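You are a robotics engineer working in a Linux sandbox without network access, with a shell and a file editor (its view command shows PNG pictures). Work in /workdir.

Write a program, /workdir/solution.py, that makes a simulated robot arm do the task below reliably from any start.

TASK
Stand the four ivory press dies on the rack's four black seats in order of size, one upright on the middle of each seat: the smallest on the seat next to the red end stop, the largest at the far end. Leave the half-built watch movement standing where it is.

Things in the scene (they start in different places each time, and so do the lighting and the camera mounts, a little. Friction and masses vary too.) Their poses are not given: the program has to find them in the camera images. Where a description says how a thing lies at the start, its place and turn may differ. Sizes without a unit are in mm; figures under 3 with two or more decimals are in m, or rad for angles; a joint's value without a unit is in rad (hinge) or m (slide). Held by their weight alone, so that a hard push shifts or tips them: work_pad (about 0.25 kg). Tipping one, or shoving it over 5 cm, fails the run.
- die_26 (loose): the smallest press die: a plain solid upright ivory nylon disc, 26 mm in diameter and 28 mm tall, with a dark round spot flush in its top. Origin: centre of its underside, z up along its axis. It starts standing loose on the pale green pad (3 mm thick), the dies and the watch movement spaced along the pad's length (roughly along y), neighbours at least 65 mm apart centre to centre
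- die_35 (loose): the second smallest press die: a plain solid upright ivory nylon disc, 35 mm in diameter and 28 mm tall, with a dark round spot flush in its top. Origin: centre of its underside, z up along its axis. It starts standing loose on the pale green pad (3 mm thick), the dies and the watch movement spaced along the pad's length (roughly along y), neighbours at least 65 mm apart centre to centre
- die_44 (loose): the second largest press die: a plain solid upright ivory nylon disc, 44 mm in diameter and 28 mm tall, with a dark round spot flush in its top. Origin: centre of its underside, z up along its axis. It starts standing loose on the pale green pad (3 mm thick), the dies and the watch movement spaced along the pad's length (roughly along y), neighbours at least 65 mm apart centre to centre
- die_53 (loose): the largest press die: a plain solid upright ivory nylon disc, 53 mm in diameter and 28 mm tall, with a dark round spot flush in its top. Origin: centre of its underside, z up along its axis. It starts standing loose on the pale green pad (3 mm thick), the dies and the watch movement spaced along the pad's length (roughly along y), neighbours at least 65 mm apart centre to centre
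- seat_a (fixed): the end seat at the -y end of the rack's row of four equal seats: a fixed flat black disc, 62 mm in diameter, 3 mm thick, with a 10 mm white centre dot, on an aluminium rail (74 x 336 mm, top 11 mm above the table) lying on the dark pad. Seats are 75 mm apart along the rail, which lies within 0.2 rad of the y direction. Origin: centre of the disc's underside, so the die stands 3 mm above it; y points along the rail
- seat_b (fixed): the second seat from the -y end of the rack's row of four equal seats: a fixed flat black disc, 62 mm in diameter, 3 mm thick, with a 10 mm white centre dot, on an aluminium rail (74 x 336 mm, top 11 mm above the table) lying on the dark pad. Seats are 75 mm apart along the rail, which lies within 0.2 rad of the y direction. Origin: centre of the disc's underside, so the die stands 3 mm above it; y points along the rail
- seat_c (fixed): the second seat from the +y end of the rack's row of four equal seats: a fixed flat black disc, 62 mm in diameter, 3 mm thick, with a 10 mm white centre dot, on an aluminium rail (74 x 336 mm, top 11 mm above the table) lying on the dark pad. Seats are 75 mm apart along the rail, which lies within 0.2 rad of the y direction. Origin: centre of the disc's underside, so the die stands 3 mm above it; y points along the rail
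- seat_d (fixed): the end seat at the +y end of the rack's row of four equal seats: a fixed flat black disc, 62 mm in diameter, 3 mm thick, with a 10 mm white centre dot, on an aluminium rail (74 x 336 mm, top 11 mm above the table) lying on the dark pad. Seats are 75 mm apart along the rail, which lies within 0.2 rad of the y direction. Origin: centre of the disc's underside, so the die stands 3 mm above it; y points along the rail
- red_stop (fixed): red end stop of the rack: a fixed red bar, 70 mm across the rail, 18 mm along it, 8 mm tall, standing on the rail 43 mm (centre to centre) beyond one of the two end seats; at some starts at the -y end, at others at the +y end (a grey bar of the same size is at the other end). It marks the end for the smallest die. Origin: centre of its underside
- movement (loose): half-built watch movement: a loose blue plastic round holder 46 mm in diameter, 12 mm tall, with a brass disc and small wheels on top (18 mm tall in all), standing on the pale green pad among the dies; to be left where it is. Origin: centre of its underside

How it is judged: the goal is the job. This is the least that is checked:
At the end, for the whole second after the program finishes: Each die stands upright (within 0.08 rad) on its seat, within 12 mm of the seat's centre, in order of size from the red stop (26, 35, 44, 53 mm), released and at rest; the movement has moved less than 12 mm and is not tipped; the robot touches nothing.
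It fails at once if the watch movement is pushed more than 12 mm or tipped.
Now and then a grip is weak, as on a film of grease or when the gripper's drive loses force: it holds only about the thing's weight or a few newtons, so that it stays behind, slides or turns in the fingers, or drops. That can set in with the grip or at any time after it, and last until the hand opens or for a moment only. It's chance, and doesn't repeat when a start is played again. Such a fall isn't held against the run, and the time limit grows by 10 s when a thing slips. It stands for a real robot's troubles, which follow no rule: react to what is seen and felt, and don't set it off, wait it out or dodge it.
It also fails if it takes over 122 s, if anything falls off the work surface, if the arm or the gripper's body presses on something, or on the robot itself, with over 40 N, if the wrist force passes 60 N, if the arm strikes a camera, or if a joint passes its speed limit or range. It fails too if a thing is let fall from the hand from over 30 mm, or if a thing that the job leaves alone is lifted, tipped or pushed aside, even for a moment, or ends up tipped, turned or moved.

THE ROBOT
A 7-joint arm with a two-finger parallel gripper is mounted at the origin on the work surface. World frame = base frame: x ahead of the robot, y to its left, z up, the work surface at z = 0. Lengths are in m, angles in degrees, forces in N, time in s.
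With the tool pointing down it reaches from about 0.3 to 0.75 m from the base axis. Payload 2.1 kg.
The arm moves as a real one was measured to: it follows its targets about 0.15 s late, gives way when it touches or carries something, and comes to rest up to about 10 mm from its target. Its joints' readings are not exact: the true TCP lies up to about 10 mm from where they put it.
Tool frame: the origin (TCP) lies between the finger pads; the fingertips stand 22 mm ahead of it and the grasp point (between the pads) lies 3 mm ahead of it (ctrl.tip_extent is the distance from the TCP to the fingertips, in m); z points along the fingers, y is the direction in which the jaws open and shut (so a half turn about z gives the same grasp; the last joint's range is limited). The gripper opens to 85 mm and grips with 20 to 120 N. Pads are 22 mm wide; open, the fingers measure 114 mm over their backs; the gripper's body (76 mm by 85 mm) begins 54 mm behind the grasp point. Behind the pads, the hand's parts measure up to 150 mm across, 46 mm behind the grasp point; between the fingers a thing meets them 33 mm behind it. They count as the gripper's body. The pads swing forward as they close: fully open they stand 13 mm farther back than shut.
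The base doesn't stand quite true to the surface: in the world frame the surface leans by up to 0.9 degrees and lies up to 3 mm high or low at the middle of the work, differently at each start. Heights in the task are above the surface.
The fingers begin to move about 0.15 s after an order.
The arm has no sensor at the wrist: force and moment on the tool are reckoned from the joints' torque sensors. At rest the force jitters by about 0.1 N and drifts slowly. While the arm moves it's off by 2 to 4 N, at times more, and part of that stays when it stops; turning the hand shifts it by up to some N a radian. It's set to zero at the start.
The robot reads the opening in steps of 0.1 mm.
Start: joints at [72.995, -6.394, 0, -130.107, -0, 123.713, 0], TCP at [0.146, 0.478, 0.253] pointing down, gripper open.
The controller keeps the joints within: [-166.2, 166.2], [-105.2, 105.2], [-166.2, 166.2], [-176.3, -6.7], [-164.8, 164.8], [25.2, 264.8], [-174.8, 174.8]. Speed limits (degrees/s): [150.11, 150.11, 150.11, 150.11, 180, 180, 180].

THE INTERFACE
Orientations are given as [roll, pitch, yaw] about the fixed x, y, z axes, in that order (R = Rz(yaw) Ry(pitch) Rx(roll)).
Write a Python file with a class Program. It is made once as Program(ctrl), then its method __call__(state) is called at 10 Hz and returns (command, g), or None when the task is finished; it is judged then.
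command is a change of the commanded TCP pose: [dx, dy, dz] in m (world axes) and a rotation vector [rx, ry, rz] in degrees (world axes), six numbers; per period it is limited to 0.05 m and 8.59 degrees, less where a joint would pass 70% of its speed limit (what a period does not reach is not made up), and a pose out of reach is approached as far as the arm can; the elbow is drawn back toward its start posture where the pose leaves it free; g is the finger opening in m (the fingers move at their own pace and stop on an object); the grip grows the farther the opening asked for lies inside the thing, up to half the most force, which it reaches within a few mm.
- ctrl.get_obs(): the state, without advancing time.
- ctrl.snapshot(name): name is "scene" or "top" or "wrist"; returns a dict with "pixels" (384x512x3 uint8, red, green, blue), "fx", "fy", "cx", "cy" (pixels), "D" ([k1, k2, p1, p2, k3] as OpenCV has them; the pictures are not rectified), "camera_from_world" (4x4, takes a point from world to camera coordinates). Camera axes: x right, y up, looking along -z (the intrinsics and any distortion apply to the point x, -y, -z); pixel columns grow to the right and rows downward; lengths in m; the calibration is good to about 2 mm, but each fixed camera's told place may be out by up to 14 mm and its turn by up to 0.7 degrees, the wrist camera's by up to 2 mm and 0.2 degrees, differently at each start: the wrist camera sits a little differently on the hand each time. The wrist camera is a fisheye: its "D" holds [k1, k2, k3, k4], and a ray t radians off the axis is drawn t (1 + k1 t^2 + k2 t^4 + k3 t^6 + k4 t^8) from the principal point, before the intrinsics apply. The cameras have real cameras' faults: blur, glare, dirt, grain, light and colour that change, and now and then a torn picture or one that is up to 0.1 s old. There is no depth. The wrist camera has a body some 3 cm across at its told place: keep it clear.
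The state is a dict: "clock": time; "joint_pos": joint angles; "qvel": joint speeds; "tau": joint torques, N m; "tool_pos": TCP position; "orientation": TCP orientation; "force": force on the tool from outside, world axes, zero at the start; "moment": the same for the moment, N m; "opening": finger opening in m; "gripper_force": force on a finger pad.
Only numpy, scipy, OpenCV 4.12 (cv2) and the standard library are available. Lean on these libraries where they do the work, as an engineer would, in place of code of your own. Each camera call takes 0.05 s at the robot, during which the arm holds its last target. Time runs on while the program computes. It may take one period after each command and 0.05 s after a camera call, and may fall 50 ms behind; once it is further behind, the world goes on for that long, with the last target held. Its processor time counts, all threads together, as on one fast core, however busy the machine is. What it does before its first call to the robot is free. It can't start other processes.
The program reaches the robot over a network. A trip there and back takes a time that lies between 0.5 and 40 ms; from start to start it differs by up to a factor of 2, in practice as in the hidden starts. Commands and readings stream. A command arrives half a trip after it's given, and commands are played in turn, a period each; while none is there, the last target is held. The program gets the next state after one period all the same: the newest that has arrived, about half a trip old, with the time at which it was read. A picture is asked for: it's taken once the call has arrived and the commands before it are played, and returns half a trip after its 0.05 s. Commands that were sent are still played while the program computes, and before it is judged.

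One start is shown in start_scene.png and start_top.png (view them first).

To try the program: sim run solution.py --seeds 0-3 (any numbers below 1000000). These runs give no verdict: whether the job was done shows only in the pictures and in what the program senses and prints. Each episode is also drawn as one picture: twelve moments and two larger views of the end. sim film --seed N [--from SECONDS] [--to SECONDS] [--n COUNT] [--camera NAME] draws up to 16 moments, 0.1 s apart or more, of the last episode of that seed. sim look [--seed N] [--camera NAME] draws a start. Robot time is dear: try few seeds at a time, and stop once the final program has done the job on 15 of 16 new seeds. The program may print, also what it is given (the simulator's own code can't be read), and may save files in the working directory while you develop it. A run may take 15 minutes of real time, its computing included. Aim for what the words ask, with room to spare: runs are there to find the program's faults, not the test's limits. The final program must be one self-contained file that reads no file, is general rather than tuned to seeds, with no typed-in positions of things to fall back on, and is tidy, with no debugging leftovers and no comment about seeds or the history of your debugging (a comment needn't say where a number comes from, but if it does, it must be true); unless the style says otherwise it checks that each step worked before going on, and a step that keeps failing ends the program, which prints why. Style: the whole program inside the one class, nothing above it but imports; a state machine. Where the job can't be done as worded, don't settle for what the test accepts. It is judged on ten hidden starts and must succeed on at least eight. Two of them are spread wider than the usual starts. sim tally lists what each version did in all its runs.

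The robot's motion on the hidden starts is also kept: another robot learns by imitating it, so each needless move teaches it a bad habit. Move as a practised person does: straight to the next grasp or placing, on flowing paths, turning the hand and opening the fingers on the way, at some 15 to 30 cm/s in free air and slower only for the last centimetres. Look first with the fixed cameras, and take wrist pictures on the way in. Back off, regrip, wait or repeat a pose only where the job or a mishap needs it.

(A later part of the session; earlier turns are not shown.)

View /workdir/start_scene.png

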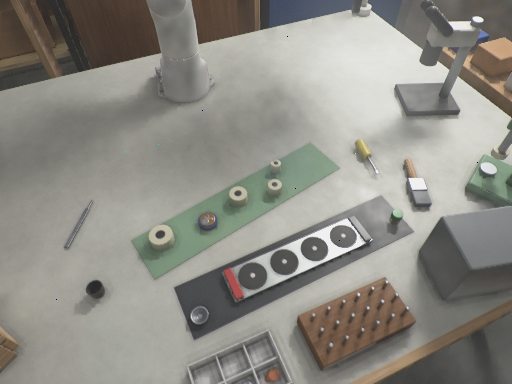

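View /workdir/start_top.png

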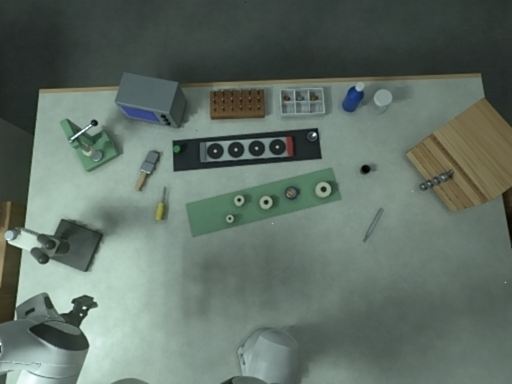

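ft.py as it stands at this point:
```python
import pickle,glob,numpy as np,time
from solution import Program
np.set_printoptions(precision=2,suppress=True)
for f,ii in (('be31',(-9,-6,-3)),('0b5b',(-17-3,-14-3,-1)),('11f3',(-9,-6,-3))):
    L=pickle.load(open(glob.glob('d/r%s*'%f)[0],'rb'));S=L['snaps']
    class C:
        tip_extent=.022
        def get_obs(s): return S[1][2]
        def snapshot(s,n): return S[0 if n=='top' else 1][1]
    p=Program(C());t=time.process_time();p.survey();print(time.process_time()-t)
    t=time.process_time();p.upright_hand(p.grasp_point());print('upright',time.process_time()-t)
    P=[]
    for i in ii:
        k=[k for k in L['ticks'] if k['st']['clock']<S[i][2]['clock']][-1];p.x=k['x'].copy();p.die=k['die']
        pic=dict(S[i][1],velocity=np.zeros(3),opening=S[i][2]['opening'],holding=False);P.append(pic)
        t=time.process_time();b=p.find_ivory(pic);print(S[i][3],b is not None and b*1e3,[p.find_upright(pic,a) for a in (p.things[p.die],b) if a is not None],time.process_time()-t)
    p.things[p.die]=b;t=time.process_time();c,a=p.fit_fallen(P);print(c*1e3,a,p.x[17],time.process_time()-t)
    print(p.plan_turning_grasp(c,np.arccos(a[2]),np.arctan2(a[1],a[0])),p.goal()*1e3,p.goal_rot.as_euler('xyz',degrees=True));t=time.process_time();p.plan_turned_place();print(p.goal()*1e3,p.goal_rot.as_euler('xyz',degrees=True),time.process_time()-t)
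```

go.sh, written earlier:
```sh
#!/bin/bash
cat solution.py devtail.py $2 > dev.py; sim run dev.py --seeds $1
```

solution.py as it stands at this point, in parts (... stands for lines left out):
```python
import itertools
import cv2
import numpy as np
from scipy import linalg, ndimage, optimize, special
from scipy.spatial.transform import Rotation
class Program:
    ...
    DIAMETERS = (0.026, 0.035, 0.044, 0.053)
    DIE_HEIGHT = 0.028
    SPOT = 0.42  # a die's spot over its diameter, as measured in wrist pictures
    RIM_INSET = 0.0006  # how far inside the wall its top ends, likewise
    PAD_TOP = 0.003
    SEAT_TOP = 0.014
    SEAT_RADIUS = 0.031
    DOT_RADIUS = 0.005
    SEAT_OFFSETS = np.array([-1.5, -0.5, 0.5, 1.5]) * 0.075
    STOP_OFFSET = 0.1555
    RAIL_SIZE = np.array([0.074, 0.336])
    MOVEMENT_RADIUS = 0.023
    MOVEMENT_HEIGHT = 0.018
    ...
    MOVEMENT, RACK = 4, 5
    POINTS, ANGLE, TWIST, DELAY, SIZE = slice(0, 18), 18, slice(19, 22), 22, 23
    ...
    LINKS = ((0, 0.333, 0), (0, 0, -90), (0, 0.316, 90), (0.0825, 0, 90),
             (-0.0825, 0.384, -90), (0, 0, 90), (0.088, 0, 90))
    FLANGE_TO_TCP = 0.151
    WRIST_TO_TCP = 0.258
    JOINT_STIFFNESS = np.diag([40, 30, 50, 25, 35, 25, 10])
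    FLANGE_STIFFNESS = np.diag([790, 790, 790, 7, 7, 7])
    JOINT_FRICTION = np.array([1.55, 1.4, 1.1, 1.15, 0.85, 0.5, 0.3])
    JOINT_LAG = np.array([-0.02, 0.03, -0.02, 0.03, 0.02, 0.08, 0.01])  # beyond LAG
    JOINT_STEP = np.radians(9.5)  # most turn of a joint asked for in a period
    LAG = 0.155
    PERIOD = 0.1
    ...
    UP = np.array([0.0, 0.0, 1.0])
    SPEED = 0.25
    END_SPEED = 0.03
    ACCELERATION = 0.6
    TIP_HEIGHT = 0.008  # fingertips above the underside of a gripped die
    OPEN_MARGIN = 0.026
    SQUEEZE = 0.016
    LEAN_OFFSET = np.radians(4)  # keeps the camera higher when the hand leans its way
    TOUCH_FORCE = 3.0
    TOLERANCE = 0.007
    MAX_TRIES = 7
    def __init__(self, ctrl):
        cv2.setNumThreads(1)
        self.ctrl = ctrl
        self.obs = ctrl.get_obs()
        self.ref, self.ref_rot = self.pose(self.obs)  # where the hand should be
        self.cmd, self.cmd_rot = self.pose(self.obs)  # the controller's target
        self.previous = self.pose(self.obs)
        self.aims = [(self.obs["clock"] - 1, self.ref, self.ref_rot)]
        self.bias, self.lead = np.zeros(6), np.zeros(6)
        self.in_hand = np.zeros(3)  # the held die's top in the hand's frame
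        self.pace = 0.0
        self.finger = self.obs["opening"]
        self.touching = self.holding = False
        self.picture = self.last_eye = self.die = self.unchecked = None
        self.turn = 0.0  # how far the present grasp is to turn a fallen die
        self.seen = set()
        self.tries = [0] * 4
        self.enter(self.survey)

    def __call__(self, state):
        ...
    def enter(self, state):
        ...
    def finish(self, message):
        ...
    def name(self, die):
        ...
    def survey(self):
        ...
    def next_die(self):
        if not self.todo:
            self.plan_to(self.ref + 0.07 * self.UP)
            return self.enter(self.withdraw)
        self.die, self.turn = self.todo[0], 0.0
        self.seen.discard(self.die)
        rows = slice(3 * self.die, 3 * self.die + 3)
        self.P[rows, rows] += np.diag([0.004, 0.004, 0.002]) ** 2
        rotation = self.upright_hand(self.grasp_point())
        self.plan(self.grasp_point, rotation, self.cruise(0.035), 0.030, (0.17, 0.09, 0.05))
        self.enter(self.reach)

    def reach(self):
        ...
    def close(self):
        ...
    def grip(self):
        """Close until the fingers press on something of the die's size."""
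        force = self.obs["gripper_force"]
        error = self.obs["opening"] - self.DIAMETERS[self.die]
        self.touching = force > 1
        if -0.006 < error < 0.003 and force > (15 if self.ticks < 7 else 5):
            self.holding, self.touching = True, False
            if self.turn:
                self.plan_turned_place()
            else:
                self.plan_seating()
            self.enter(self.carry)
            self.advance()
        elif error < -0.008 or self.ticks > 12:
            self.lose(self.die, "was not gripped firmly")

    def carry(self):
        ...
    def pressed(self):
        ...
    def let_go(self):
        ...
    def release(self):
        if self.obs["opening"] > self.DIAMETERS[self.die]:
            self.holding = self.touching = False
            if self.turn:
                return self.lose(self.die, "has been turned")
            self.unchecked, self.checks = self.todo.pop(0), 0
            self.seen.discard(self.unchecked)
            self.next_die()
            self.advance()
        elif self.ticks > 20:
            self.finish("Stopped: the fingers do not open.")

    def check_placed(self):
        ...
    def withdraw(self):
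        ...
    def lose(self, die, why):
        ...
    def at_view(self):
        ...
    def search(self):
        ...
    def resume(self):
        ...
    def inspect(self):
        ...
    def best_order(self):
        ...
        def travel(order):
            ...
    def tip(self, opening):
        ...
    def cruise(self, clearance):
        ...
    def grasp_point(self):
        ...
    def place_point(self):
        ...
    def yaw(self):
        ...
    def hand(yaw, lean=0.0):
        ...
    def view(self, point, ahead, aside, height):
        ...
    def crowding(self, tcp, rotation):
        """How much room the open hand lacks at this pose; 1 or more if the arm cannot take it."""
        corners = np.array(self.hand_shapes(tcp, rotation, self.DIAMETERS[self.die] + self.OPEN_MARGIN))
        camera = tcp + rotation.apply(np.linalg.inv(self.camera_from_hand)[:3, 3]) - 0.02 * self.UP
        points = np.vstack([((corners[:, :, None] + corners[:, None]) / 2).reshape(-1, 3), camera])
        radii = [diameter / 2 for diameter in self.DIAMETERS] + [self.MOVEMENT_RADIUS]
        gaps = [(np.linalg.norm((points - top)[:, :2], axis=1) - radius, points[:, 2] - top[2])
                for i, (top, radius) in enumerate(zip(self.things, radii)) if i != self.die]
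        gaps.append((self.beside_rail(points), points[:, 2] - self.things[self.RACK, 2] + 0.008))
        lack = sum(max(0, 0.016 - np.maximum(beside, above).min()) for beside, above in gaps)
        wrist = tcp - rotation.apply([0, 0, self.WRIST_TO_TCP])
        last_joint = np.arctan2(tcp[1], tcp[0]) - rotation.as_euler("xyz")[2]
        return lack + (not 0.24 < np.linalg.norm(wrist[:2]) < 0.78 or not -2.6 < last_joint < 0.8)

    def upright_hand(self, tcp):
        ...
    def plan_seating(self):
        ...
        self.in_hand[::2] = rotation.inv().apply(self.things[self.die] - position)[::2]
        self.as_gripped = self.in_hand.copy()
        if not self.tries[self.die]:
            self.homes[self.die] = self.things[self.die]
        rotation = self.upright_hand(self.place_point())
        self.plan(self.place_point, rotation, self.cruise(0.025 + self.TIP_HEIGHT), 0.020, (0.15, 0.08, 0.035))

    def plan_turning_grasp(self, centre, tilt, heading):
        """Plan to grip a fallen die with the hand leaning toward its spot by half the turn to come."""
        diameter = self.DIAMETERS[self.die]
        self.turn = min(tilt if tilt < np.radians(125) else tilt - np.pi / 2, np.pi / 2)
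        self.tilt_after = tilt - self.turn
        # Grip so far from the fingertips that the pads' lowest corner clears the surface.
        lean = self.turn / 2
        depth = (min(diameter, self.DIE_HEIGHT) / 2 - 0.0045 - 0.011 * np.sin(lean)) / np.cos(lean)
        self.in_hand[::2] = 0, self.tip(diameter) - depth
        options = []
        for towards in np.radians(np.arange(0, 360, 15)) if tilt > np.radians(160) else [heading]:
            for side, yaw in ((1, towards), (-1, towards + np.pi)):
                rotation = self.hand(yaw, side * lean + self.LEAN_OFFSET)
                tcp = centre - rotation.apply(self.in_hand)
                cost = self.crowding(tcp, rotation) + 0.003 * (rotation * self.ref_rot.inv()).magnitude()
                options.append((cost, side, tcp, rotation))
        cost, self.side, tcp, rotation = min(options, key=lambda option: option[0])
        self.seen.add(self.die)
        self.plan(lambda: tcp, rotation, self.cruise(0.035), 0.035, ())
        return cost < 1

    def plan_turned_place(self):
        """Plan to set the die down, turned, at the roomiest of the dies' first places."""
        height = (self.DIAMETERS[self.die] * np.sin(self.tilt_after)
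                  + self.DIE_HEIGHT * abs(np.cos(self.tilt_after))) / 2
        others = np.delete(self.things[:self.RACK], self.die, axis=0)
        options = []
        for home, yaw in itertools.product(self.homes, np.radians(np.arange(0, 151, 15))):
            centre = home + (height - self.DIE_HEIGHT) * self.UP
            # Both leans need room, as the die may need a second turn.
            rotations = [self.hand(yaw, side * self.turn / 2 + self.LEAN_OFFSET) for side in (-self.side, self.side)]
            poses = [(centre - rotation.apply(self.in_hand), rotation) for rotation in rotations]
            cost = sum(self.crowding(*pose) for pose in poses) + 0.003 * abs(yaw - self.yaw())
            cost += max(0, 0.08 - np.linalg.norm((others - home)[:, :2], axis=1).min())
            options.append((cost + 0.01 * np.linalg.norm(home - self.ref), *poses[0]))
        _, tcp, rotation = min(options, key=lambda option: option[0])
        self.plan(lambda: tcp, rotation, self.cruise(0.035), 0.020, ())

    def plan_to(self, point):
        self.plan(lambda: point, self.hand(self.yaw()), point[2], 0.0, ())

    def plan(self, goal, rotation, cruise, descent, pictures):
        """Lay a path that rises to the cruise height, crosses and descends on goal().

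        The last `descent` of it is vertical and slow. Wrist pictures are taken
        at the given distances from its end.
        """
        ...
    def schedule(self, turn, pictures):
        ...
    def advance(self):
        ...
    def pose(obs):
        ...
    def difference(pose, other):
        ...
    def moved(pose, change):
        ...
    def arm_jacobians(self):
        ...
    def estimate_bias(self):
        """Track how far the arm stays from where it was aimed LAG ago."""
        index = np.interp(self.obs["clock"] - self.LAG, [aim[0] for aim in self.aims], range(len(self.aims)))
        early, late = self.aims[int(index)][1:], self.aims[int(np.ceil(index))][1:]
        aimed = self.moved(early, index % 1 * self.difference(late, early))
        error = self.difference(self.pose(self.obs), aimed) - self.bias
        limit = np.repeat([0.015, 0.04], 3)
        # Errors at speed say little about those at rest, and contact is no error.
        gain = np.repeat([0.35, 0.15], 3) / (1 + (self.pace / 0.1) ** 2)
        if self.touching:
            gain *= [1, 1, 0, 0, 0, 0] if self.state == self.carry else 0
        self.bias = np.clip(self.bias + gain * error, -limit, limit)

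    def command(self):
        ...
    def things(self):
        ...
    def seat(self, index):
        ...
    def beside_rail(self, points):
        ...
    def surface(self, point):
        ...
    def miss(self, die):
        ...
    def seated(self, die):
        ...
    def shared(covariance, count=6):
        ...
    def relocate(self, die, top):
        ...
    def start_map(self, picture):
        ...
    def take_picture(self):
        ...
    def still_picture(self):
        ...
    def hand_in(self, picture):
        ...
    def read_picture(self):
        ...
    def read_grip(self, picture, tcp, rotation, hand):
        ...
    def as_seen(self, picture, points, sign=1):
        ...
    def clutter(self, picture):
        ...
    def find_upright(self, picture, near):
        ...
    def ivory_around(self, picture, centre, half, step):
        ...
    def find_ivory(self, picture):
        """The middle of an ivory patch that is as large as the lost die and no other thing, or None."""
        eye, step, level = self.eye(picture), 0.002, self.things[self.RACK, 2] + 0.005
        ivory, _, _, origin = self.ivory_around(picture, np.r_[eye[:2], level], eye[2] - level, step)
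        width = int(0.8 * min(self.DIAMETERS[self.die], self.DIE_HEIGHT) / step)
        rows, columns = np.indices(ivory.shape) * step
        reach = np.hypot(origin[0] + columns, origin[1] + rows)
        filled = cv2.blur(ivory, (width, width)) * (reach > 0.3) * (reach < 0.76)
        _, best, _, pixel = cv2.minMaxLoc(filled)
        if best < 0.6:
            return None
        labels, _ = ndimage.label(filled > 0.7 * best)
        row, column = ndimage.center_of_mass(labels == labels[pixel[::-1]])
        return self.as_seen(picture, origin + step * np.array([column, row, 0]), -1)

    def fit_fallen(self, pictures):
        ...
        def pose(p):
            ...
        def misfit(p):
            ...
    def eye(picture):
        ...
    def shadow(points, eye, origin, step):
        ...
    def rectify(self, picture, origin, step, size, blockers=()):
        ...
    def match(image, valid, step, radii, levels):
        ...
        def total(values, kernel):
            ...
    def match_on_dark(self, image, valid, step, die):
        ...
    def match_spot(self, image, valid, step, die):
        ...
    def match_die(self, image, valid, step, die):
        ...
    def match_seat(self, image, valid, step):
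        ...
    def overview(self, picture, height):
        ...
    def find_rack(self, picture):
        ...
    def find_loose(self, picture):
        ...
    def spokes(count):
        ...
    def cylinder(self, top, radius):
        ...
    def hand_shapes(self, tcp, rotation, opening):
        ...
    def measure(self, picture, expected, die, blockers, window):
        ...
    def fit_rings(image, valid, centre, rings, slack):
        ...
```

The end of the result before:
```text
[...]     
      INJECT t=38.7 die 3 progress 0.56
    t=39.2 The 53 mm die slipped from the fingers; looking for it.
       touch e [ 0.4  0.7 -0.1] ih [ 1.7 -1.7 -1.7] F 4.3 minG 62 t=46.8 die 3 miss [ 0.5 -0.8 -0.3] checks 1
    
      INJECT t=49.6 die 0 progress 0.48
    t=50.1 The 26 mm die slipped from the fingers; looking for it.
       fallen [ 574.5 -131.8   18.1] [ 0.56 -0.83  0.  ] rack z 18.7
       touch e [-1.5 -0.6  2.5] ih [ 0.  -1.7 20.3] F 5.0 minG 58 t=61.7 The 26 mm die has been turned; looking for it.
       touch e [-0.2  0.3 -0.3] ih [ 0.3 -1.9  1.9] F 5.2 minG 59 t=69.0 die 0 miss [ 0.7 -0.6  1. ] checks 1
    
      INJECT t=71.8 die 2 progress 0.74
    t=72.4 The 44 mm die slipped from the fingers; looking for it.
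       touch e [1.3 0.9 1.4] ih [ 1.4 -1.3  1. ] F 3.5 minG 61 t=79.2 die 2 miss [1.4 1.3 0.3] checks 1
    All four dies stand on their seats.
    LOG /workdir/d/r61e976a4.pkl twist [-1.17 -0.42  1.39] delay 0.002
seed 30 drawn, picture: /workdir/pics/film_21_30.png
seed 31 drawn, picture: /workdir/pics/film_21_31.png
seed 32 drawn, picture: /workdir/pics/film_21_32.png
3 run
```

```bash
cd /workdir; python3 - <<'E'
import pickle,glob,numpy as np
np.set_printoptions(precision=0,suppress=True,linewidth=200)
L=pickle.load(open(glob.glob('d/r85fe*')[0],'rb'))
for k in L['ticks'][::3]:
    s=k['st']
    if 29<s['clock']<54: print('%.1f'%s['clock'],k['state'],s['joint_pos'],s['qvel'],(s['tool_pos']-k['ref'])*1e3,k['bias'][:3]*1e3,s['orientation'])
E
sim film --seed 31 --from 29 --to 52 --n 16 --camera scene
```

View /workdir/pics/part_0_31.png

```text
29.0 inspect [   6.   -0.    5. -139.   -0.  138.  -69.] [ 16. -14.  14. -15.  -0.   2.  30.] [ 31. -53.  -4.] [-2. -1. -1.] [-180.    0.   81.]
29.3 inspect [  11.   -4.    9. -143.    0.  139.  -61.] [13. -6.  9. -6.  3.  0. 20.] [ 11. -20.   0.] [-2. -0. -1.] [180.   0.  80.]
29.8 reach [  13.   -4.    9. -143.    0.  139.  -59.] [ 0.  0. -1. -0.  0. -0. -0.] [-3.  3.  2.] [-2.  0. -1.] [180.   0.  81.]
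30.1 reach [  13.   -4.    8. -143.    0.  140.  -59.] [  0.   6. -10.  -1.   4.  17.  -4.] [-12.  16.  13.] [-2. -0. -0.] [179.  -0.  80.]
30.4 reach [  13.   -2.    5. -146.    5.  149.  -59.] [ -1.   0.  -9. -16.  27.  40.  -0.] [-8. 19.  9.] [ 1.  1. -0.] [177.  -5.  73.]
30.7 reach [  13.   -2.    3. -151.   18.  163.  -60.] [  0.   3.  -1. -16.  70.  48. -14.] [-8. 18. 14.] [3. 2. 1.] [174. -14.  60.]
31.0 reach [  14.    1.    4. -152.   51.  174.  -77.] [  2.  11.   9.   9. 125.  23. -82.] [-10.  14.  20.] [5. 2. 4.] [173. -23.  46.]
31.3 reach [  14.    4.    6. -147.   89.  178. -103.] [ -1.  15.   1.  23. 119.   6. -94.] [-14.  17.  33.] [5. 1. 8.] [174. -28.  37.]
31.6 reach [  16.    9.    3. -140.  119.  179. -128.] [ 21.  13. -31.  16.  78.  -1. -65.] [-12.  11.  43.] [2. 3. 8.] [176. -31.  29.]
31.9 reach [  25.   13.   -9. -138.  136.  174. -141.] [ 32.  18. -40.   3.  46. -25. -29.] [-10.  12.  37.] [-2.  8.  7.] [178. -33.  24.]
32.2 reach [  32.   20.  -19. -137.  146.  166. -147.] [ 18.  21. -25.   4.  10. -18.  -4.] [-5.  4.  2.] [-5. 12.  6.] [180. -36.  19.]
32.5 grip [  37.   22.  -24. -136.  146.  164. -147.] [ 12.  -0. -11.  -0.  -0.  -0.   2.] [ 2. -4. -3.] [-4.  9.  2.] [178. -36.  20.]
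32.8 carry [  40.   22.  -27. -137.  146.  164. -146.] [ 9. -0. -8. -3.  0. -3.  4.] [  3.  -2. -15.] [-2.  8.  3.] [178. -36.  20.]
33.1 carry [  42.   19.  -28. -138.  143.  165. -143.] [  2. -22.  -3.  -5. -23.  15.  18.] [ -5.   5. -30.] [-1.  7.  1.] [179. -37.  19.]
33.4 carry [  40.   13.  -26. -139.  121.  173. -123.] [ -20.  -10.   26.   -3. -121.   23.  109.] [-17.  11.  -4.] [-1.  5.  3.] [178. -33.  21.]
33.7 carry [  35.   12.  -22. -141.   84.  175.  -90.] [  -6.    0.    0.  -10. -117.   -0.  102.] [-28.  21.  -4.] [-1.  2.  5.] [177. -27.  24.]
34.0 carry [  35.   12.  -23. -143.   55.  174.  -66.] [  0.   0. -12.  -1. -79. -16.  60.] [-43.  43.  -4.] [-3.  7.  3.] [175. -22.  26.]
34.3 carry [  36.   12.  -27. -141.   35.  166.  -51.] [  2.   0. -13.  13. -59. -36.  39.] [-66.  67.  -3.] [-7. 15. -4.] [177. -16.  29.]
34.6 carry [  36.   15.  -31. -133.   19.  151.  -43.] [ -5.  21.  -5.  46. -43. -68.  19.] [-79.  86.  12.] [-12.  15.  -6.] [179.  -6.  32.]
34.9 carry [  32.   26.  -30. -113.    9.  127.  -40.] [-21.  55.   8.  85. -28. -83.   0.] [-63.  68.  36.] [-15.  15.  -2.] [-180.   11.   38.]
35.2 carry [ 25.  46. -28. -86.   3. 104. -42.] [-21.  71.   4.  83. -11. -66. -10.] [-33.  29.  26.] [-15.  15.   1.] [-178.   29.   42.]
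35.5 carry [ 21.  62. -27. -64.   0.  91. -43.] [ -3.  12.   6.  42.  -8. -24.   0.] [-3. 11.  8.] [-15.  15.  -2.] [-178.   38.   44.]
35.8 carry [ 19.  63. -25. -59.  -2.  88. -43.] [-9.  8. 10.  6. -7. -2. -0.] [ 1. 15. 20.] [-14.  15.   8.] [-177.   40.   46.]
36.1 release [ 18.  65. -23. -57.  -4.  86. -43.] [-3.  4.  5.  9. -7. -7.  0.] [-2. 12. -0.] [-15.  15.  10.] [-176.   41.   47.]
36.4 search [ 17.  65. -22. -56.  -6.  85. -43.] [-3.  0.  5.  2. -3. -1.  0.] [-2. 11. -9.] [-15.  15.  12.] [-176.   42.   48.]
36.7 search [ 17.  64. -21. -55.  -8.  83. -43.] [-0. -8.  2.  0. -6. -7. -2.] [ -3.   8. -17.] [-15.  15.  13.] [-176.   43.   48.]
37.0 search [ 15.  58. -19. -62.  -8.  91. -44.] [-11. -39.  10. -50.   2.  56.  -1.] [ 18.   1. -18.] [-10.  15.  15.] [-179.   36.   47.]
37.3 search [ 11.  45. -15. -80.  -5. 108. -46.] [-15. -46.  14. -65.  20.  59. -18.] [ 26.  -5. -27.] [ 4. 14. 15.] [-179.   21.   47.]
37.6 search [   5.   30.  -10. -100.    5.  126.  -55.] [-28. -52.  21. -69.  45.  46. -39.] [  9.  -7. -10.] [ 8. 15. 13.] [-177.    3.   48.]
38.0 inspect [   2.   21.   -6. -112.    9.  131.  -57.] [-0.  1.  2. -1. -0.  1.  2.] [-27.  14.   0.] [-7. 15. 15.] [-176.   -3.   47.]
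38.2 inspect [   2.   22.   -6. -110.    8.  131.  -56.] [  0.   0.  -0.  16.  -7. -12.   8.] [-22.  14. -12.] [-15.  15.  15.] [-177.   -3.   47.]
38.5 inspect [   1.   23.   -6. -104.    8.  127.  -55.] [ -7.  18.   3.  30.   0. -13.  -0.] [-53.  27.   6.] [-15.  15.  15.] [-177.   -3.   46.]
38.9 inspect [ -2.  32.  -4. -90.   8. 122. -55.] [ -7.  34.   3.  51.   0. -18.  -1.] [-24.  18.   3.] [-15.  15.  15.] [-177.   -3.   46.]
39.2 inspect [ -3.  38.  -4. -82.   8. 119. -55.] [ 0.  0.  1.  1. -1.  0. -0.] [ 5. 12. -1.] [-15.  15.  14.] [-177.   -3.   46.]
39.5 inspect [ -3.  37.  -4. -83.   7. 119. -55.] [ -4. -13.   1. -21.  -1.   6.  -2.] [49. 20. -1.] [-14.  15.  14.] [-177.   -3.   46.]
39.8 inspect [ -5.  28.  -4. -97.   7. 124. -57.] [ -7. -40.   0. -63.   0.  21. -10.] [67. 17.  1.] [-12.  15.  14.] [-177.   -3.   45.]
40.1 inspect [  -6.   17.   -4. -114.    7.  129.  -60.] [ -4. -28.   0. -41.  -0.  13.  -6.] [14. 11.  3.] [-12.  15.  14.] [-176.   -3.   46.]
40.5 inspect [  -7.   13.   -3. -120.    7.  131.  -61.] [-0.  0.  1. -0. -0.  0. -0.] [-10.   8.   3.] [-15.  15.  15.] [-176.   -3.   46.]
40.8 inspect [  -7.   13.   -2. -119.    6.  131.  -60.] [ 0.  0.  9.  0. -4.  3. 13.] [-15. -34.   4.] [-15.  15.  15.] [-177.   -3.   46.]
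41.1 inspect [  -4.   13.    1. -119.    5.  132.  -53.] [16.  2. 10.  2. -4.  2. 28.] [-17. -54.   4.] [-15.  15.  15.] [-177.   -3.   46.]
41.4 inspect [   1.   15.    3. -117.    4.  132.  -45.] [15. 11.  7. 13. -3.  0. 23.] [-10. -30.   3.] [-15.  15.  15.] [-177.   -3.   46.]
41.7 reach [   4.   18.    4. -114.    4.  132.  -41.] [ 5.  3.  0.  4. -0.  0.  5.] [-1. 11.  0.] [-15.  15.  15.] [-177.   -3.   46.]
42.1 reach [   4.   18.    4. -114.    4.  132.  -41.] [-3. -0. -0. -1. -0.  0. -2.] [-3. 41. 12.] [-15.  15.  15.] [-177.   -3.   46.]
42.5 reach [   0.   18.    4. -118.   10.  141.  -49.] [-24.  -0.   4. -29.  61.  63. -69.] [ 4. 59. 18.] [-14.  15.  15.] [-178.   -9.   46.]
42.8 reach [ -13.   18.   12. -126.   40.  157.  -82.] [ -54.   -0.   41.  -18.  118.   28. -125.] [ 6. 57. 22.] [-12.  15.  15.] [180. -26.  44.]
43.0 reach [ -27.   20.   21. -128.   69.  159. -115.] [-35.  22.  15.   4.  61.  -6. -81.] [-11.  25.  30.] [-13.  15.  15.] [179. -37.  43.]
43.4 reach [ -32.   27.   23. -125.   77.  157. -126.] [  0.  16.   3.  11.   7.  -0. -12.] [-6. 11. 14.] [-15.  15.  14.] [180. -40.  43.]
43.6 reach [ -32.   30.   23. -123.   79.  157. -129.] [ 0.  5.  0.  2.  6. -0. -8.] [-2. 16. 10.] [-15.  15.  15.] [-180.  -41.   43.]
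44.0 reach [ -32.   31.   23. -123.   79.  157. -131.] [ 0. -0. -0.  0.  0.  0. -0.] [-3. 18.  3.] [-15.  15.  15.] [-180.  -41.   43.]
44.2 reach [ -31.   31.   23. -123.   79.  157. -131.] [ 2. -0. -2. -0. -0.  0. -0.] [-4. 18.  3.] [-15.  15.  15.] [-180.  -41.   43.]
44.5 grip [ -31.   31.   22. -123.   79.  157. -131.] [ 2. -0. -2.  0. -0.  0. -0.] [-4. 18.  1.] [-15.  15.  15.] [-180.  -41.   43.]
44.9 carry [ -30.   30.   22. -123.   79.  157. -131.] [ 1. -1. -1.  1.  0. -1.  0.] [-4. 18. -2.] [-15.  15.  15.] [180. -41.  44.]
45.1 carry [ -30.   30.   21. -123.   79.  157. -130.] [ 2. -5. -2. -1. -0. -4.  2.] [ -3.  18. -10.] [-15.  15.  15.] [180. -41.  44.]
45.5 carry [ -29.   28.   21. -124.   79.  156. -129.] [ 2. -7. -2. -3. -2. -3.  6.] [-2. 18. -7.] [-15.  15.  15.] [179. -41.  44.]
45.8 carry [ -27.   26.   19. -124.   74.  156. -123.] [ 15.  -7. -14.   0. -46.   1.  49.] [-3. 15. -8.] [-15.  15.  15.] [180. -39.  44.]
46.0 carry [ -18.   23.   11. -124.   50.  156.  -98.] [ 42.  -8. -35.   4. -94.   0. 101.] [-5. 11. -3.] [-15.  15.  15.] [180. -28.  45.]
46.4 carry [  -7.   23.    1. -120.   26.  150.  -73.] [ 30.   0. -28.  20. -66. -44.  66.] [-8. 23.  7.] [-13.  15.  15.] [-179.  -17.   45.]
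46.6 carry [   1.   27.   -5. -109.    9.  133.  -56.] [ 25.  30. -15.  55. -52. -72.  51.] [-20.  32.  17.] [-15.  15.  15.] [-175.   -1.   46.]
47.0 carry [  7.  41.  -8. -88.  -4. 108. -44.] [ 17.  59. -10.  84. -33. -90.  25.] [-23.  29.  10.] [-15.  15.  14.] [-172.   21.   48.]
47.2 carry [ 11.  60. -12. -65. -11.  84. -41.] [  6.  61. -10.  74. -15. -54.   3.] [-51.   5. -22.] [-15.  15.  -1.] [-166.   44.   50.]
47.5 carry [ 13.  66. -13. -47. -13.  77. -41.] [ 4. -6. -0.  9. -0.  0.  1.] [ 1. 21. 32.] [-15.  15.   5.] [-176.   44.   47.]
47.9 carry [ 13.  67. -13. -49. -13.  79. -40.] [-0.  9. -0. -5.  0. 10.  2.] [-0. 18. 20.] [-14.  15.  15.] [-176.   44.   47.]
48.1 carry [ 13.  69. -13. -49. -13.  80. -40.] [-0.  1.  0.  3.  0. -0.  0.] [-3. 18.  7.] [-15.  15.  15.] [-176.   44.   48.]
48.5 carry [ 13.  70. -13. -47. -13.  80. -40.] [-1.  5.  0.  5.  0. -0.  0.] [ 1. 19. 10.] [-15.  15.  15.] [-176.   44.   48.]
48.8 release [ 13.  70. -13. -47. -13.  80. -40.] [ 0. -0. -0. -0. -1. -1. -0.] [ 1. 19.  0.] [-14.  15.  15.] [-176.   44.   48.]
49.0 search [ 13.  70. -13. -47. -13.  80. -40.] [ 0. -0. -0. -0. -0.  0.  0.] [  1.  19. -12.] [-14.  15.  15.] [-176.   44.   47.]
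49.4 search [ 13.  69. -13. -47. -13.  78. -41.] [  0. -11.  -0.  -3.  -1.  -6.  -3.] [ -0.  18. -18.] [-14.  15.  15.] [-176.   45.   48.]
49.6 search [ 13.  62. -13. -54. -13.  85. -41.] [ -4. -34.   4. -47.   4.  46.  -0.] [ 18.  13. -20.] [-7. 15. 15.] [-179.   39.   47.]
50.0 search [ 10.  50. -11. -71. -10. 100. -41.] [-10. -42.   9. -60.  13.  52.  -8.] [ 27.   6. -33.] [ 6. 15. 15.] [-179.   28.   47.]
50.2 search [  5.  37.  -8. -90.  -4. 117. -47.] [-24. -50.  16. -68.  34.  56. -32.] [ 17.  -4. -22.] [12. 15. 15.] [-178.   13.   48.]
50.5 reach [  -1.   23.   -2. -109.    6.  130.  -55.] [ -3. -27.   7. -36.   1.  14.   0.] [-20.  12.   5.] [ 3. 15. 15.] [-176.   -2.   47.]
50.9 reach [  -1.   21.   -2. -112.    6.  132.  -55.] [-1.  4. -0.  1. -0. 10. -1.] [-15.  27.  24.] [-13.  15.  15.] [-177.   -3.   48.]
51.2 reach [  -3.   25.   -1. -111.    6.  134.  -65.] [-10.  13.   8.   6.  -7.  -0. -56.] [-6. 22. 24.] [-15.  15.  15.] [-177.   -3.   57.]
51.5 reach [  -6.   28.    2. -109.    3.  134.  -82.] [ -6.  11.   7.   6.  -7.  -0. -46.] [-3. 18. 16.] [-15.  15.  15.] [-176.   -3.   75.]
51.9 reach [  -6.   30.    3. -108.    3.  135.  -88.] [-0.  2.  0.  0.  0.  7. -1.] [-3. 19. 21.] [-15.  15.  15.] [-176.   -3.   82.]
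52.2 reach [  -6.   32.    3. -108.    3.  138.  -88.] [-0.  7. -0. -1. -0. 10. -0.] [-1. 19. 10.] [-15.  15.  15.] [-177.   -3.   82.]
52.5 reach [  -6.   33.    3. -109.    3.  139.  -88.] [ 0. -0. -0. -0.  0. -0.  0.] [-0. 19.  2.] [-15.  15.  15.] [-177.   -3.   82.]
52.8 reach [  -6.   33.    3. -109.    3.  140.  -88.] [-0. -0.  0. -0. -0.  0. -0.] [-1. 19.  2.] [-15.  15.  15.] [-177.   -3.   82.]
53.1 grip [  -6.   33.    3. -109.    3.  140.  -88.] [ 0.  0.  0.  0. -0.  0. -0.] [-1. 19.  2.] [-15.  15.  15.] [-177.   -3.   82.]
53.4 search [  -6.   33.    3. -109.    3.  140.  -88.] [-0.  0. -0. -0.  0.  0. -0.] [ 0. 19.  3.] [-15.  15.  15.] [-178.   -3.   82.]
53.7 search [  -6.   33.    3. -109.    3.  140.  -88.] [-0. -3.  0. -1.  0. -0. -0.] [ -0.  19. -30.] [-15.  15.  15.] [-178.   -3.   82.]
54.0 search [  -6.   28.    3. -109.    3.  136.  -88.] [  0. -27.  -0.   0.  -0. -27.   0.] [  1.  15. -40.] [-15.  15.  15.] [-178.   -3.   82.]
picture: /workdir/pics/part_1_31.png
```

```text
The path /workdir/pics/part_0_31.png does not exist. Please provide a valid path.
```

```bash
cd /workdir; python3 - <<'E'
s=open('solution.py').read()
def rep(a,b,n=1):
    global s
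    assert s.count(a)==n,(s.count(a),a)
    s=s.replace(a,b)
def block(a,b,new):
    global s
    i=s.index(a);j=s.index(b,i);s=s[:i]+new+s[j:]
rep("        self.turn = 0.0  # how far the present grasp is to turn a fallen die\n","        self.fallen = False  # whether the present grasp is to turn a fallen die\n")
rep("self.die, self.turn = self.todo[0], 0.0","self.die, self.fallen = self.todo[0], False")
rep("            if self.turn:\n","            if self.fallen:\n",2)
rep('''        return lack + (not 0.24''','''        # Leaning toward the base brings the wrist near its singularity; leaning away costs reach.
        lack += 0.15 * (rotation.apply(self.UP)[:2] @ tcp[:2] / np.linalg.norm(tcp[:2])) ** 4 * 2
        return lack + (not 0.24'''.replace("0.15 *","0.3 *").replace(" ** 4 * 2"," ** 4"))
block("    def plan_turning_grasp","    def plan_to(",'''    def plan_turning_grasp(self, centre, tilt, heading):
        """Plan to grip a fallen die, the hand leaning toward its spot by half the turn to come.

        Where the hand cannot lean that way, the die is first only moved and swung round.
        """
        diameter = self.DIAMETERS[self.die]
        wanted = min(tilt if tilt < np.radians(125) else tilt - np.pi / 2, np.pi / 2)
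        headings = np.radians(np.arange(0, 360, 15)) if tilt > np.radians(160) else [heading]
        options = []
        for turn, towards, side in itertools.product((wanted, 0.0), headings, (1, -1)):
            # Grip so near the fingertips that the pads' lowest corner clears the surface.
            depth = (min(diameter, self.DIE_HEIGHT) / 2 - 0.0045 - 0.011 * np.sin(turn / 2)) / np.cos(turn / 2)
            in_hand = np.array([0, self.in_hand[1], self.tip(diameter) - depth])
            rotation = self.hand(towards + (side < 0) * np.pi, side * turn / 2 + self.LEAN_OFFSET)
            tcp = centre - rotation.apply(in_hand)
            cost = self.crowding(tcp, rotation) + 0.003 * (rotation * self.ref_rot.inv()).magnitude()
            options.append((cost + 0.02 * (turn == 0), turn, side, in_hand, tcp, rotation))
        cost, self.turn, self.side, self.in_hand, tcp, rotation = min(options, key=lambda option: option[0])
        self.fallen, self.tilt_after = True, tilt - self.turn
        self.seen.add(self.die)
        self.plan(lambda: tcp, rotation, self.cruise(0.035), 0.035, ())
        return cost < 1

    def plan_turned_place(self):
        """Plan to set the die down, turned, at the roomiest of the dies' first places."""
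        height = (self.DIAMETERS[self.die] * np.sin(self.tilt_after)
                  + self.DIE_HEIGHT * abs(np.cos(self.tilt_after))) / 2
        others = np.delete(self.things[:self.RACK], self.die, axis=0)
        # The hand needs room both to set the die down and for the next grasp.
        leans = self.side * np.array([-self.turn, min(self.tilt_after, np.pi / 2)]) / 2 + self.LEAN_OFFSET
        options = []
        for home, yaw in itertools.product(self.homes, np.radians(np.arange(0, 151, 15))):
            centre = home + (height - self.DIE_HEIGHT) * self.UP
            rotations = [self.hand(yaw, lean) for lean in leans]
            poses = [(centre - rotation.apply(self.in_hand), rotation) for rotation in rotations]
            cost = sum(self.crowding(*pose) for pose in poses) + 0.003 * abs(yaw - self.yaw())
            cost += max(0, 0.08 - np.linalg.norm((others - home)[:, :2], axis=1).min())
            options.append((cost + 0.01 * np.linalg.norm(home - self.ref), *poses[0]))
        _, tcp, rotation = min(options, key=lambda option: option[0])
        self.plan(lambda: tcp, rotation, self.cruise(0.035), 0.020, ())

''')
rep('''        limit = np.repeat([0.015, 0.04], 3)
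''','')
rep('''        self.bias = np.clip(self.bias + gain * error, -limit, limit)''','''        if np.linalg.norm(self.obs["force"]) < 15:
            limit = np.repeat([0.05, 0.2], 3)
            self.bias = np.clip(self.bias + gain * error, -limit, limit)''')
rep("        if best < 0.6:\n            return None\n        labels","        if best < 0.72:\n            return None\n        labels")
open('solution.py','w').write(s)
E
OMP_NUM_THREADS=1 python3 ft.py 2>&1 | grep search; ./go.sh 30-31 fault.py;  ./go.sh 33-34 fault.py
```

```text
search [ 523.88 -246.34   22.9 ] [False, False] 0.03419439700000004
search [ 522.45 -248.39   22.85] [False, False] 0.02976396299999995
search [ 617.09 -345.23   17.9 ] [False, False] 0.03402646599999992
search [520.23  73.19  21.82] [False, False] 0.03327636600000017
search [517.63  73.28  21.93] [False, False] 0.03603345800000013
search [517.68  73.43  21.01] [False, False] 0.05163513999999991
search False [False] 0.014454750999999932
search [576.84 -76.71  24.51] [False, False] 0.028918282000000017
search [575.5  -75.69  25.02] [False, False] 0.033327535999999824
seed 30: ran (90.62 s, 0.73 s of it while the program computed)
  peaks (forces smoothed over 0.04 s; joint_speed as a share of its limit): {'wrist_N': 12.54, 'joint_speed': 0.69}
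  printed:
    
      INJECT t=4.4 die 1 progress 0.26
    t=4.9 The 35 mm die slipped from the fingers; looking for it.
       touch e [ 0.3  0.4 -5.9] ih [ 1.7 -1.2  1.8] F 1.3 minG 15 t=11.3 die 1 miss [ 0.2  1.5 -2. ] checks 1
    
      INJECT t=14.1 die 0 progress 0.24
    t=14.7 The 26 mm die slipped from the fingers; looking for it.
       fallen [ 522.9 -247.7   17.7] [ 0.98 -0.21 -0.  ] rack z 19.2
       touch e [-0.5 -0.3  1.1] ih [ 0.  -1.2 12.8] F 4.3 minG 60 t=26.3 The 26 mm die has been turned; looking for it.
       fallen [ 421.4 -263.2   21. ] [ 0.24  0.97 -0.09] rack z 19.2
       touch e [ 0.5  0.1 -7.9] ih [ 0.  -1.2 20.3] F 2.0 minG 59 t=38.4 The 26 mm die has been turned; looking for it.
       touch e [ 0.2 -0.9  1.9] ih [-0.4 -1.6  1.3] F 5.2 minG 59 t=45.1 die 0 miss [-0.4 -0.3  6.2] checks 1
    
      INJECT t=47.9 die 3 progress 0.46
    t=48.5 The 53 mm die slipped from the fingers; looking for it.
       touch e [ 0.1 -1.   5. ] ih [-0.6 -1.2 -4.3] F 5.4 minG 62 t=55.9 die 3 miss [0.7 0.5 0.8] checks 1
    
      INJECT t=58.8 die 2 progress 0.80
    t=59.4 The 44 mm die slipped from the fingers; looking for it.
       fallen [553.5 -10.6  19.7] [ 0.  0. -1.] rack z 19.0
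       touch e [ 1.   0.  -3.5] ih [ 0.  -1.7 17.1] F 3.4 minG 61 t=70.6 The 44 mm die has been turned; looking for it.
       fallen [470.4 -41.7  28.6] [-0.34 -0.94  0.06] rack z 19.0
       touch e [ 0.6 -0.4 -1.7] ih [ 0.  -1.7 16.8] F 3.3 minG 60 t=82.6 The 44 mm die has been turned; looking for it.
       touch e [-0.2 -0.1  0.2] ih [ 2.6 -1.8  1.3] F 7.0 minG 61 t=89.0 die 2 miss [ 0.4 -0.6  0.4] checks 1
    All four dies stand on their seats.
    LOG /workdir/d/r3f8921e2.pkl twist [-1.29 -0.33  1.5 ] delay 0.0
seed 31: ran (54.73 s, 0.47 s of it while the program computed)
  peaks (forces smoothed over 0.04 s; joint_speed as a share of its limit): {'wrist_N': 12.28, 'joint_speed': 0.51}
  printed:
    
      INJECT t=5.3 die 2 progress 0.28
    t=5.8 The 44 mm die slipped from the fingers; looking for it.
       touch e [ 1.4 -0.4  2.1] ih [ 0.8 -3.1  2. ] F 6.5 minG 61 t=11.6 die 2 miss [ 1.5 -1.1  1.3] checks 1
    
      INJECT t=14.0 die 3 progress 0.19
    t=14.4 The 53 mm die slipped from the fingers; looking for it.
       touch e [ 0.9  0.2 -6.3] ih [ 0.7 -3.2 -0.5] F -0.1 minG 16 t=20.5 die 3 miss [ 1.3  1.  -2.6] checks 1
    
      INJECT t=24.2 die 1 progress 0.81
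    t=24.7 The 35 mm die slipped from the fingers; looking for it.
       touch e [ 0.3  0.6 -0.5] ih [ 2.7 -3.3  0.7] F 9.7 minG 59 t=31.7 die 1 miss [ 0.1 -1.8 -1. ] checks 1
    
      INJECT t=34.3 die 0 progress 0.71
    t=34.9 The 26 mm die slipped from the fingers; looking for it.
       fallen [513.6  59.2  16.1] [ 0.13  0.99 -0.  ] rack z 16.7
       touch e [ 0.7  0.5 -7.9] ih [ 0.  -3.1 20.3] F 0.6 minG 61 t=46.9 The 26 mm die has been turned; looking for it.
       touch e [0.9 0.6 3. ] ih [ 0.2 -3.1  0.9] F 5.3 minG 59 t=53.1 die 0 miss [0.7 1.5 1.1] checks 1
    All four dies stand on their seats.
    LOG /workdir/d/r7037481c.pkl twist [-0.77 -0.6   1.63] delay 0.002
seed 30 drawn, picture: /workdir/pics/film_23_30.png
seed 31 drawn, picture: /workdir/pics/film_23_31.png
2 run
seed 33: ran (67.18 s, 0.56 s of it while the program computed)
  peaks (forces smoothed over 0.04 s; joint_speed as a share of its limit): {'wrist_N': 28.21, 'joint_speed': 0.5}
  printed:
    
      INJECT t=5.8 die 1 progress 0.95
    t=6.4 The 35 mm die slipped from the fingers; looking for it.
       touch e [-0.4 -0.1  2.5] ih [ 1.9 -1.5  2.4] F 4.5 minG 59 t=13.7 die 1 miss [-1.  -1.5  4.2] checks 1
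    
      INJECT t=16.5 die 0 progress 0.83
    t=17.1 The 26 mm die slipped from the fingers; looking for it.
       fallen [522.2 -92.9  17.7] [-0.14 -0.04 -0.99] rack z 14.7
       touch e [-1.1  0.2 -8.6] ih [ 0.  -1.6 19.6] F 0.0 minG 58 t=29.1 The 26 mm die has been turned; looking for it.
       fallen [607.6 -34.1  19. ] [ 0.14  0.99 -0.04] rack z 14.7
       touch e [-0.8  0.1 -9. ] ih [ 0.  -1.6 20.3] F 1.0 minG 60 t=41.5 The 26 mm die has been turned; looking for it.
       touch e [ 0.8 -0.8  0.4] ih [ 1.2 -2.   1.9] F 3.1 minG 59 t=47.9 die 0 miss [ 0.6 -2.   0.8] checks 1
    
      INJECT t=51.0 die 2 progress 0.84
    t=51.7 The 44 mm die slipped from the fingers; looking for it.
       touch e [-1.   0.5  1.2] ih [ 0.8 -1.6  1.2] F 3.3 minG 61 t=57.1 die 2 miss [-0.6 -1.1  1.5] checks 1
    
      INJECT t=59.9 die 3 progress 0.92
    t=60.5 The 53 mm die slipped from the fingers; looking for it.
       touch e [-1.4 -0.1  1.1] ih [ 0.7 -1.8 -1.3] F 12.5 minG 64 t=65.5 die 3 miss [-0.6 -0.2 -0.1] checks 1
    All four dies stand on their seats.
    LOG /workdir/d/r5d174fac.pkl twist [-0.87 -0.64  1.51] delay 0.002
seed 34: ran (68.37 s, 0.57 s of it while the program computed)
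  peaks (forces smoothed over 0.04 s; joint_speed as a share of its limit): {'wrist_N': 11.5, 'joint_speed': 0.7}
  printed:
    
      INJECT t=4.2 die 2 progress 0.51
    t=4.6 The 44 mm die slipped from the fingers; looking for it.
       touch e [ 0.  -0.1 -1. ] ih [ 3.5 -0.8  1.2] F 4.2 minG 62 t=10.7 die 2 miss [ 0.9 -1.8 -1.5] checks 1
    
      INJECT t=13.6 die 0 progress 0.45
    t=14.0 The 26 mm die slipped from the fingers; looking for it.
       fallen [592.3  44.1  15. ] [ 0.94 -0.35  0.  ] rack z 18.1
       touch e [ 1.3 -0.  -1.7] ih [ 0.  -0.8 12.8] F 4.3 minG 60 t=27.1 The 26 mm die has been turned; looking for it.
       fallen [443.2  94.6  20.1] [ 0.02  1.   -0.07] rack z 18.1
       touch e [-0.9  0.2 -8.2] ih [ 0.  -0.8 20.3] F -0.2 minG 45 t=39.3 The 26 mm die has been turned; looking for it.
       touch e [ 0.6 -0.2 -6.8] ih [ 1.  -0.3  0.6] F 0.6 minG 8 t=46.4 die 0 miss [ 1.   0.9 -0.6] checks 1
    
      INJECT t=49.3 die 1 progress 0.34
    t=49.8 The 35 mm die slipped from the fingers; looking for it.
       touch e [-0.1  0.8 -0.5] ih [ 2.3 -0.8  1.2] F 3.3 minG 60 t=55.7 die 1 miss [0.4 0.2 1.1] checks 1
    
      INJECT t=58.9 die 3 progress 0.59
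    t=59.5 The 53 mm die slipped from the fingers; looking for it.
       touch e [-0.1 -0.7 -2.5] ih [ 2.9 -1.4 -1.1] F 3.8 minG 62 t=66.7 die 3 miss [ 0.8 -3.7 -3. ] checks 1
    All four dies stand on their seats.
    LOG /workdir/d/r5c55e05c.pkl twist [-0.46 -0.15  1.5 ] delay 0.002
seed 33 drawn, picture: /workdir/pics/film_25_33.png
seed 34 drawn, picture: /workdir/pics/film_25_34.png
2 run
```

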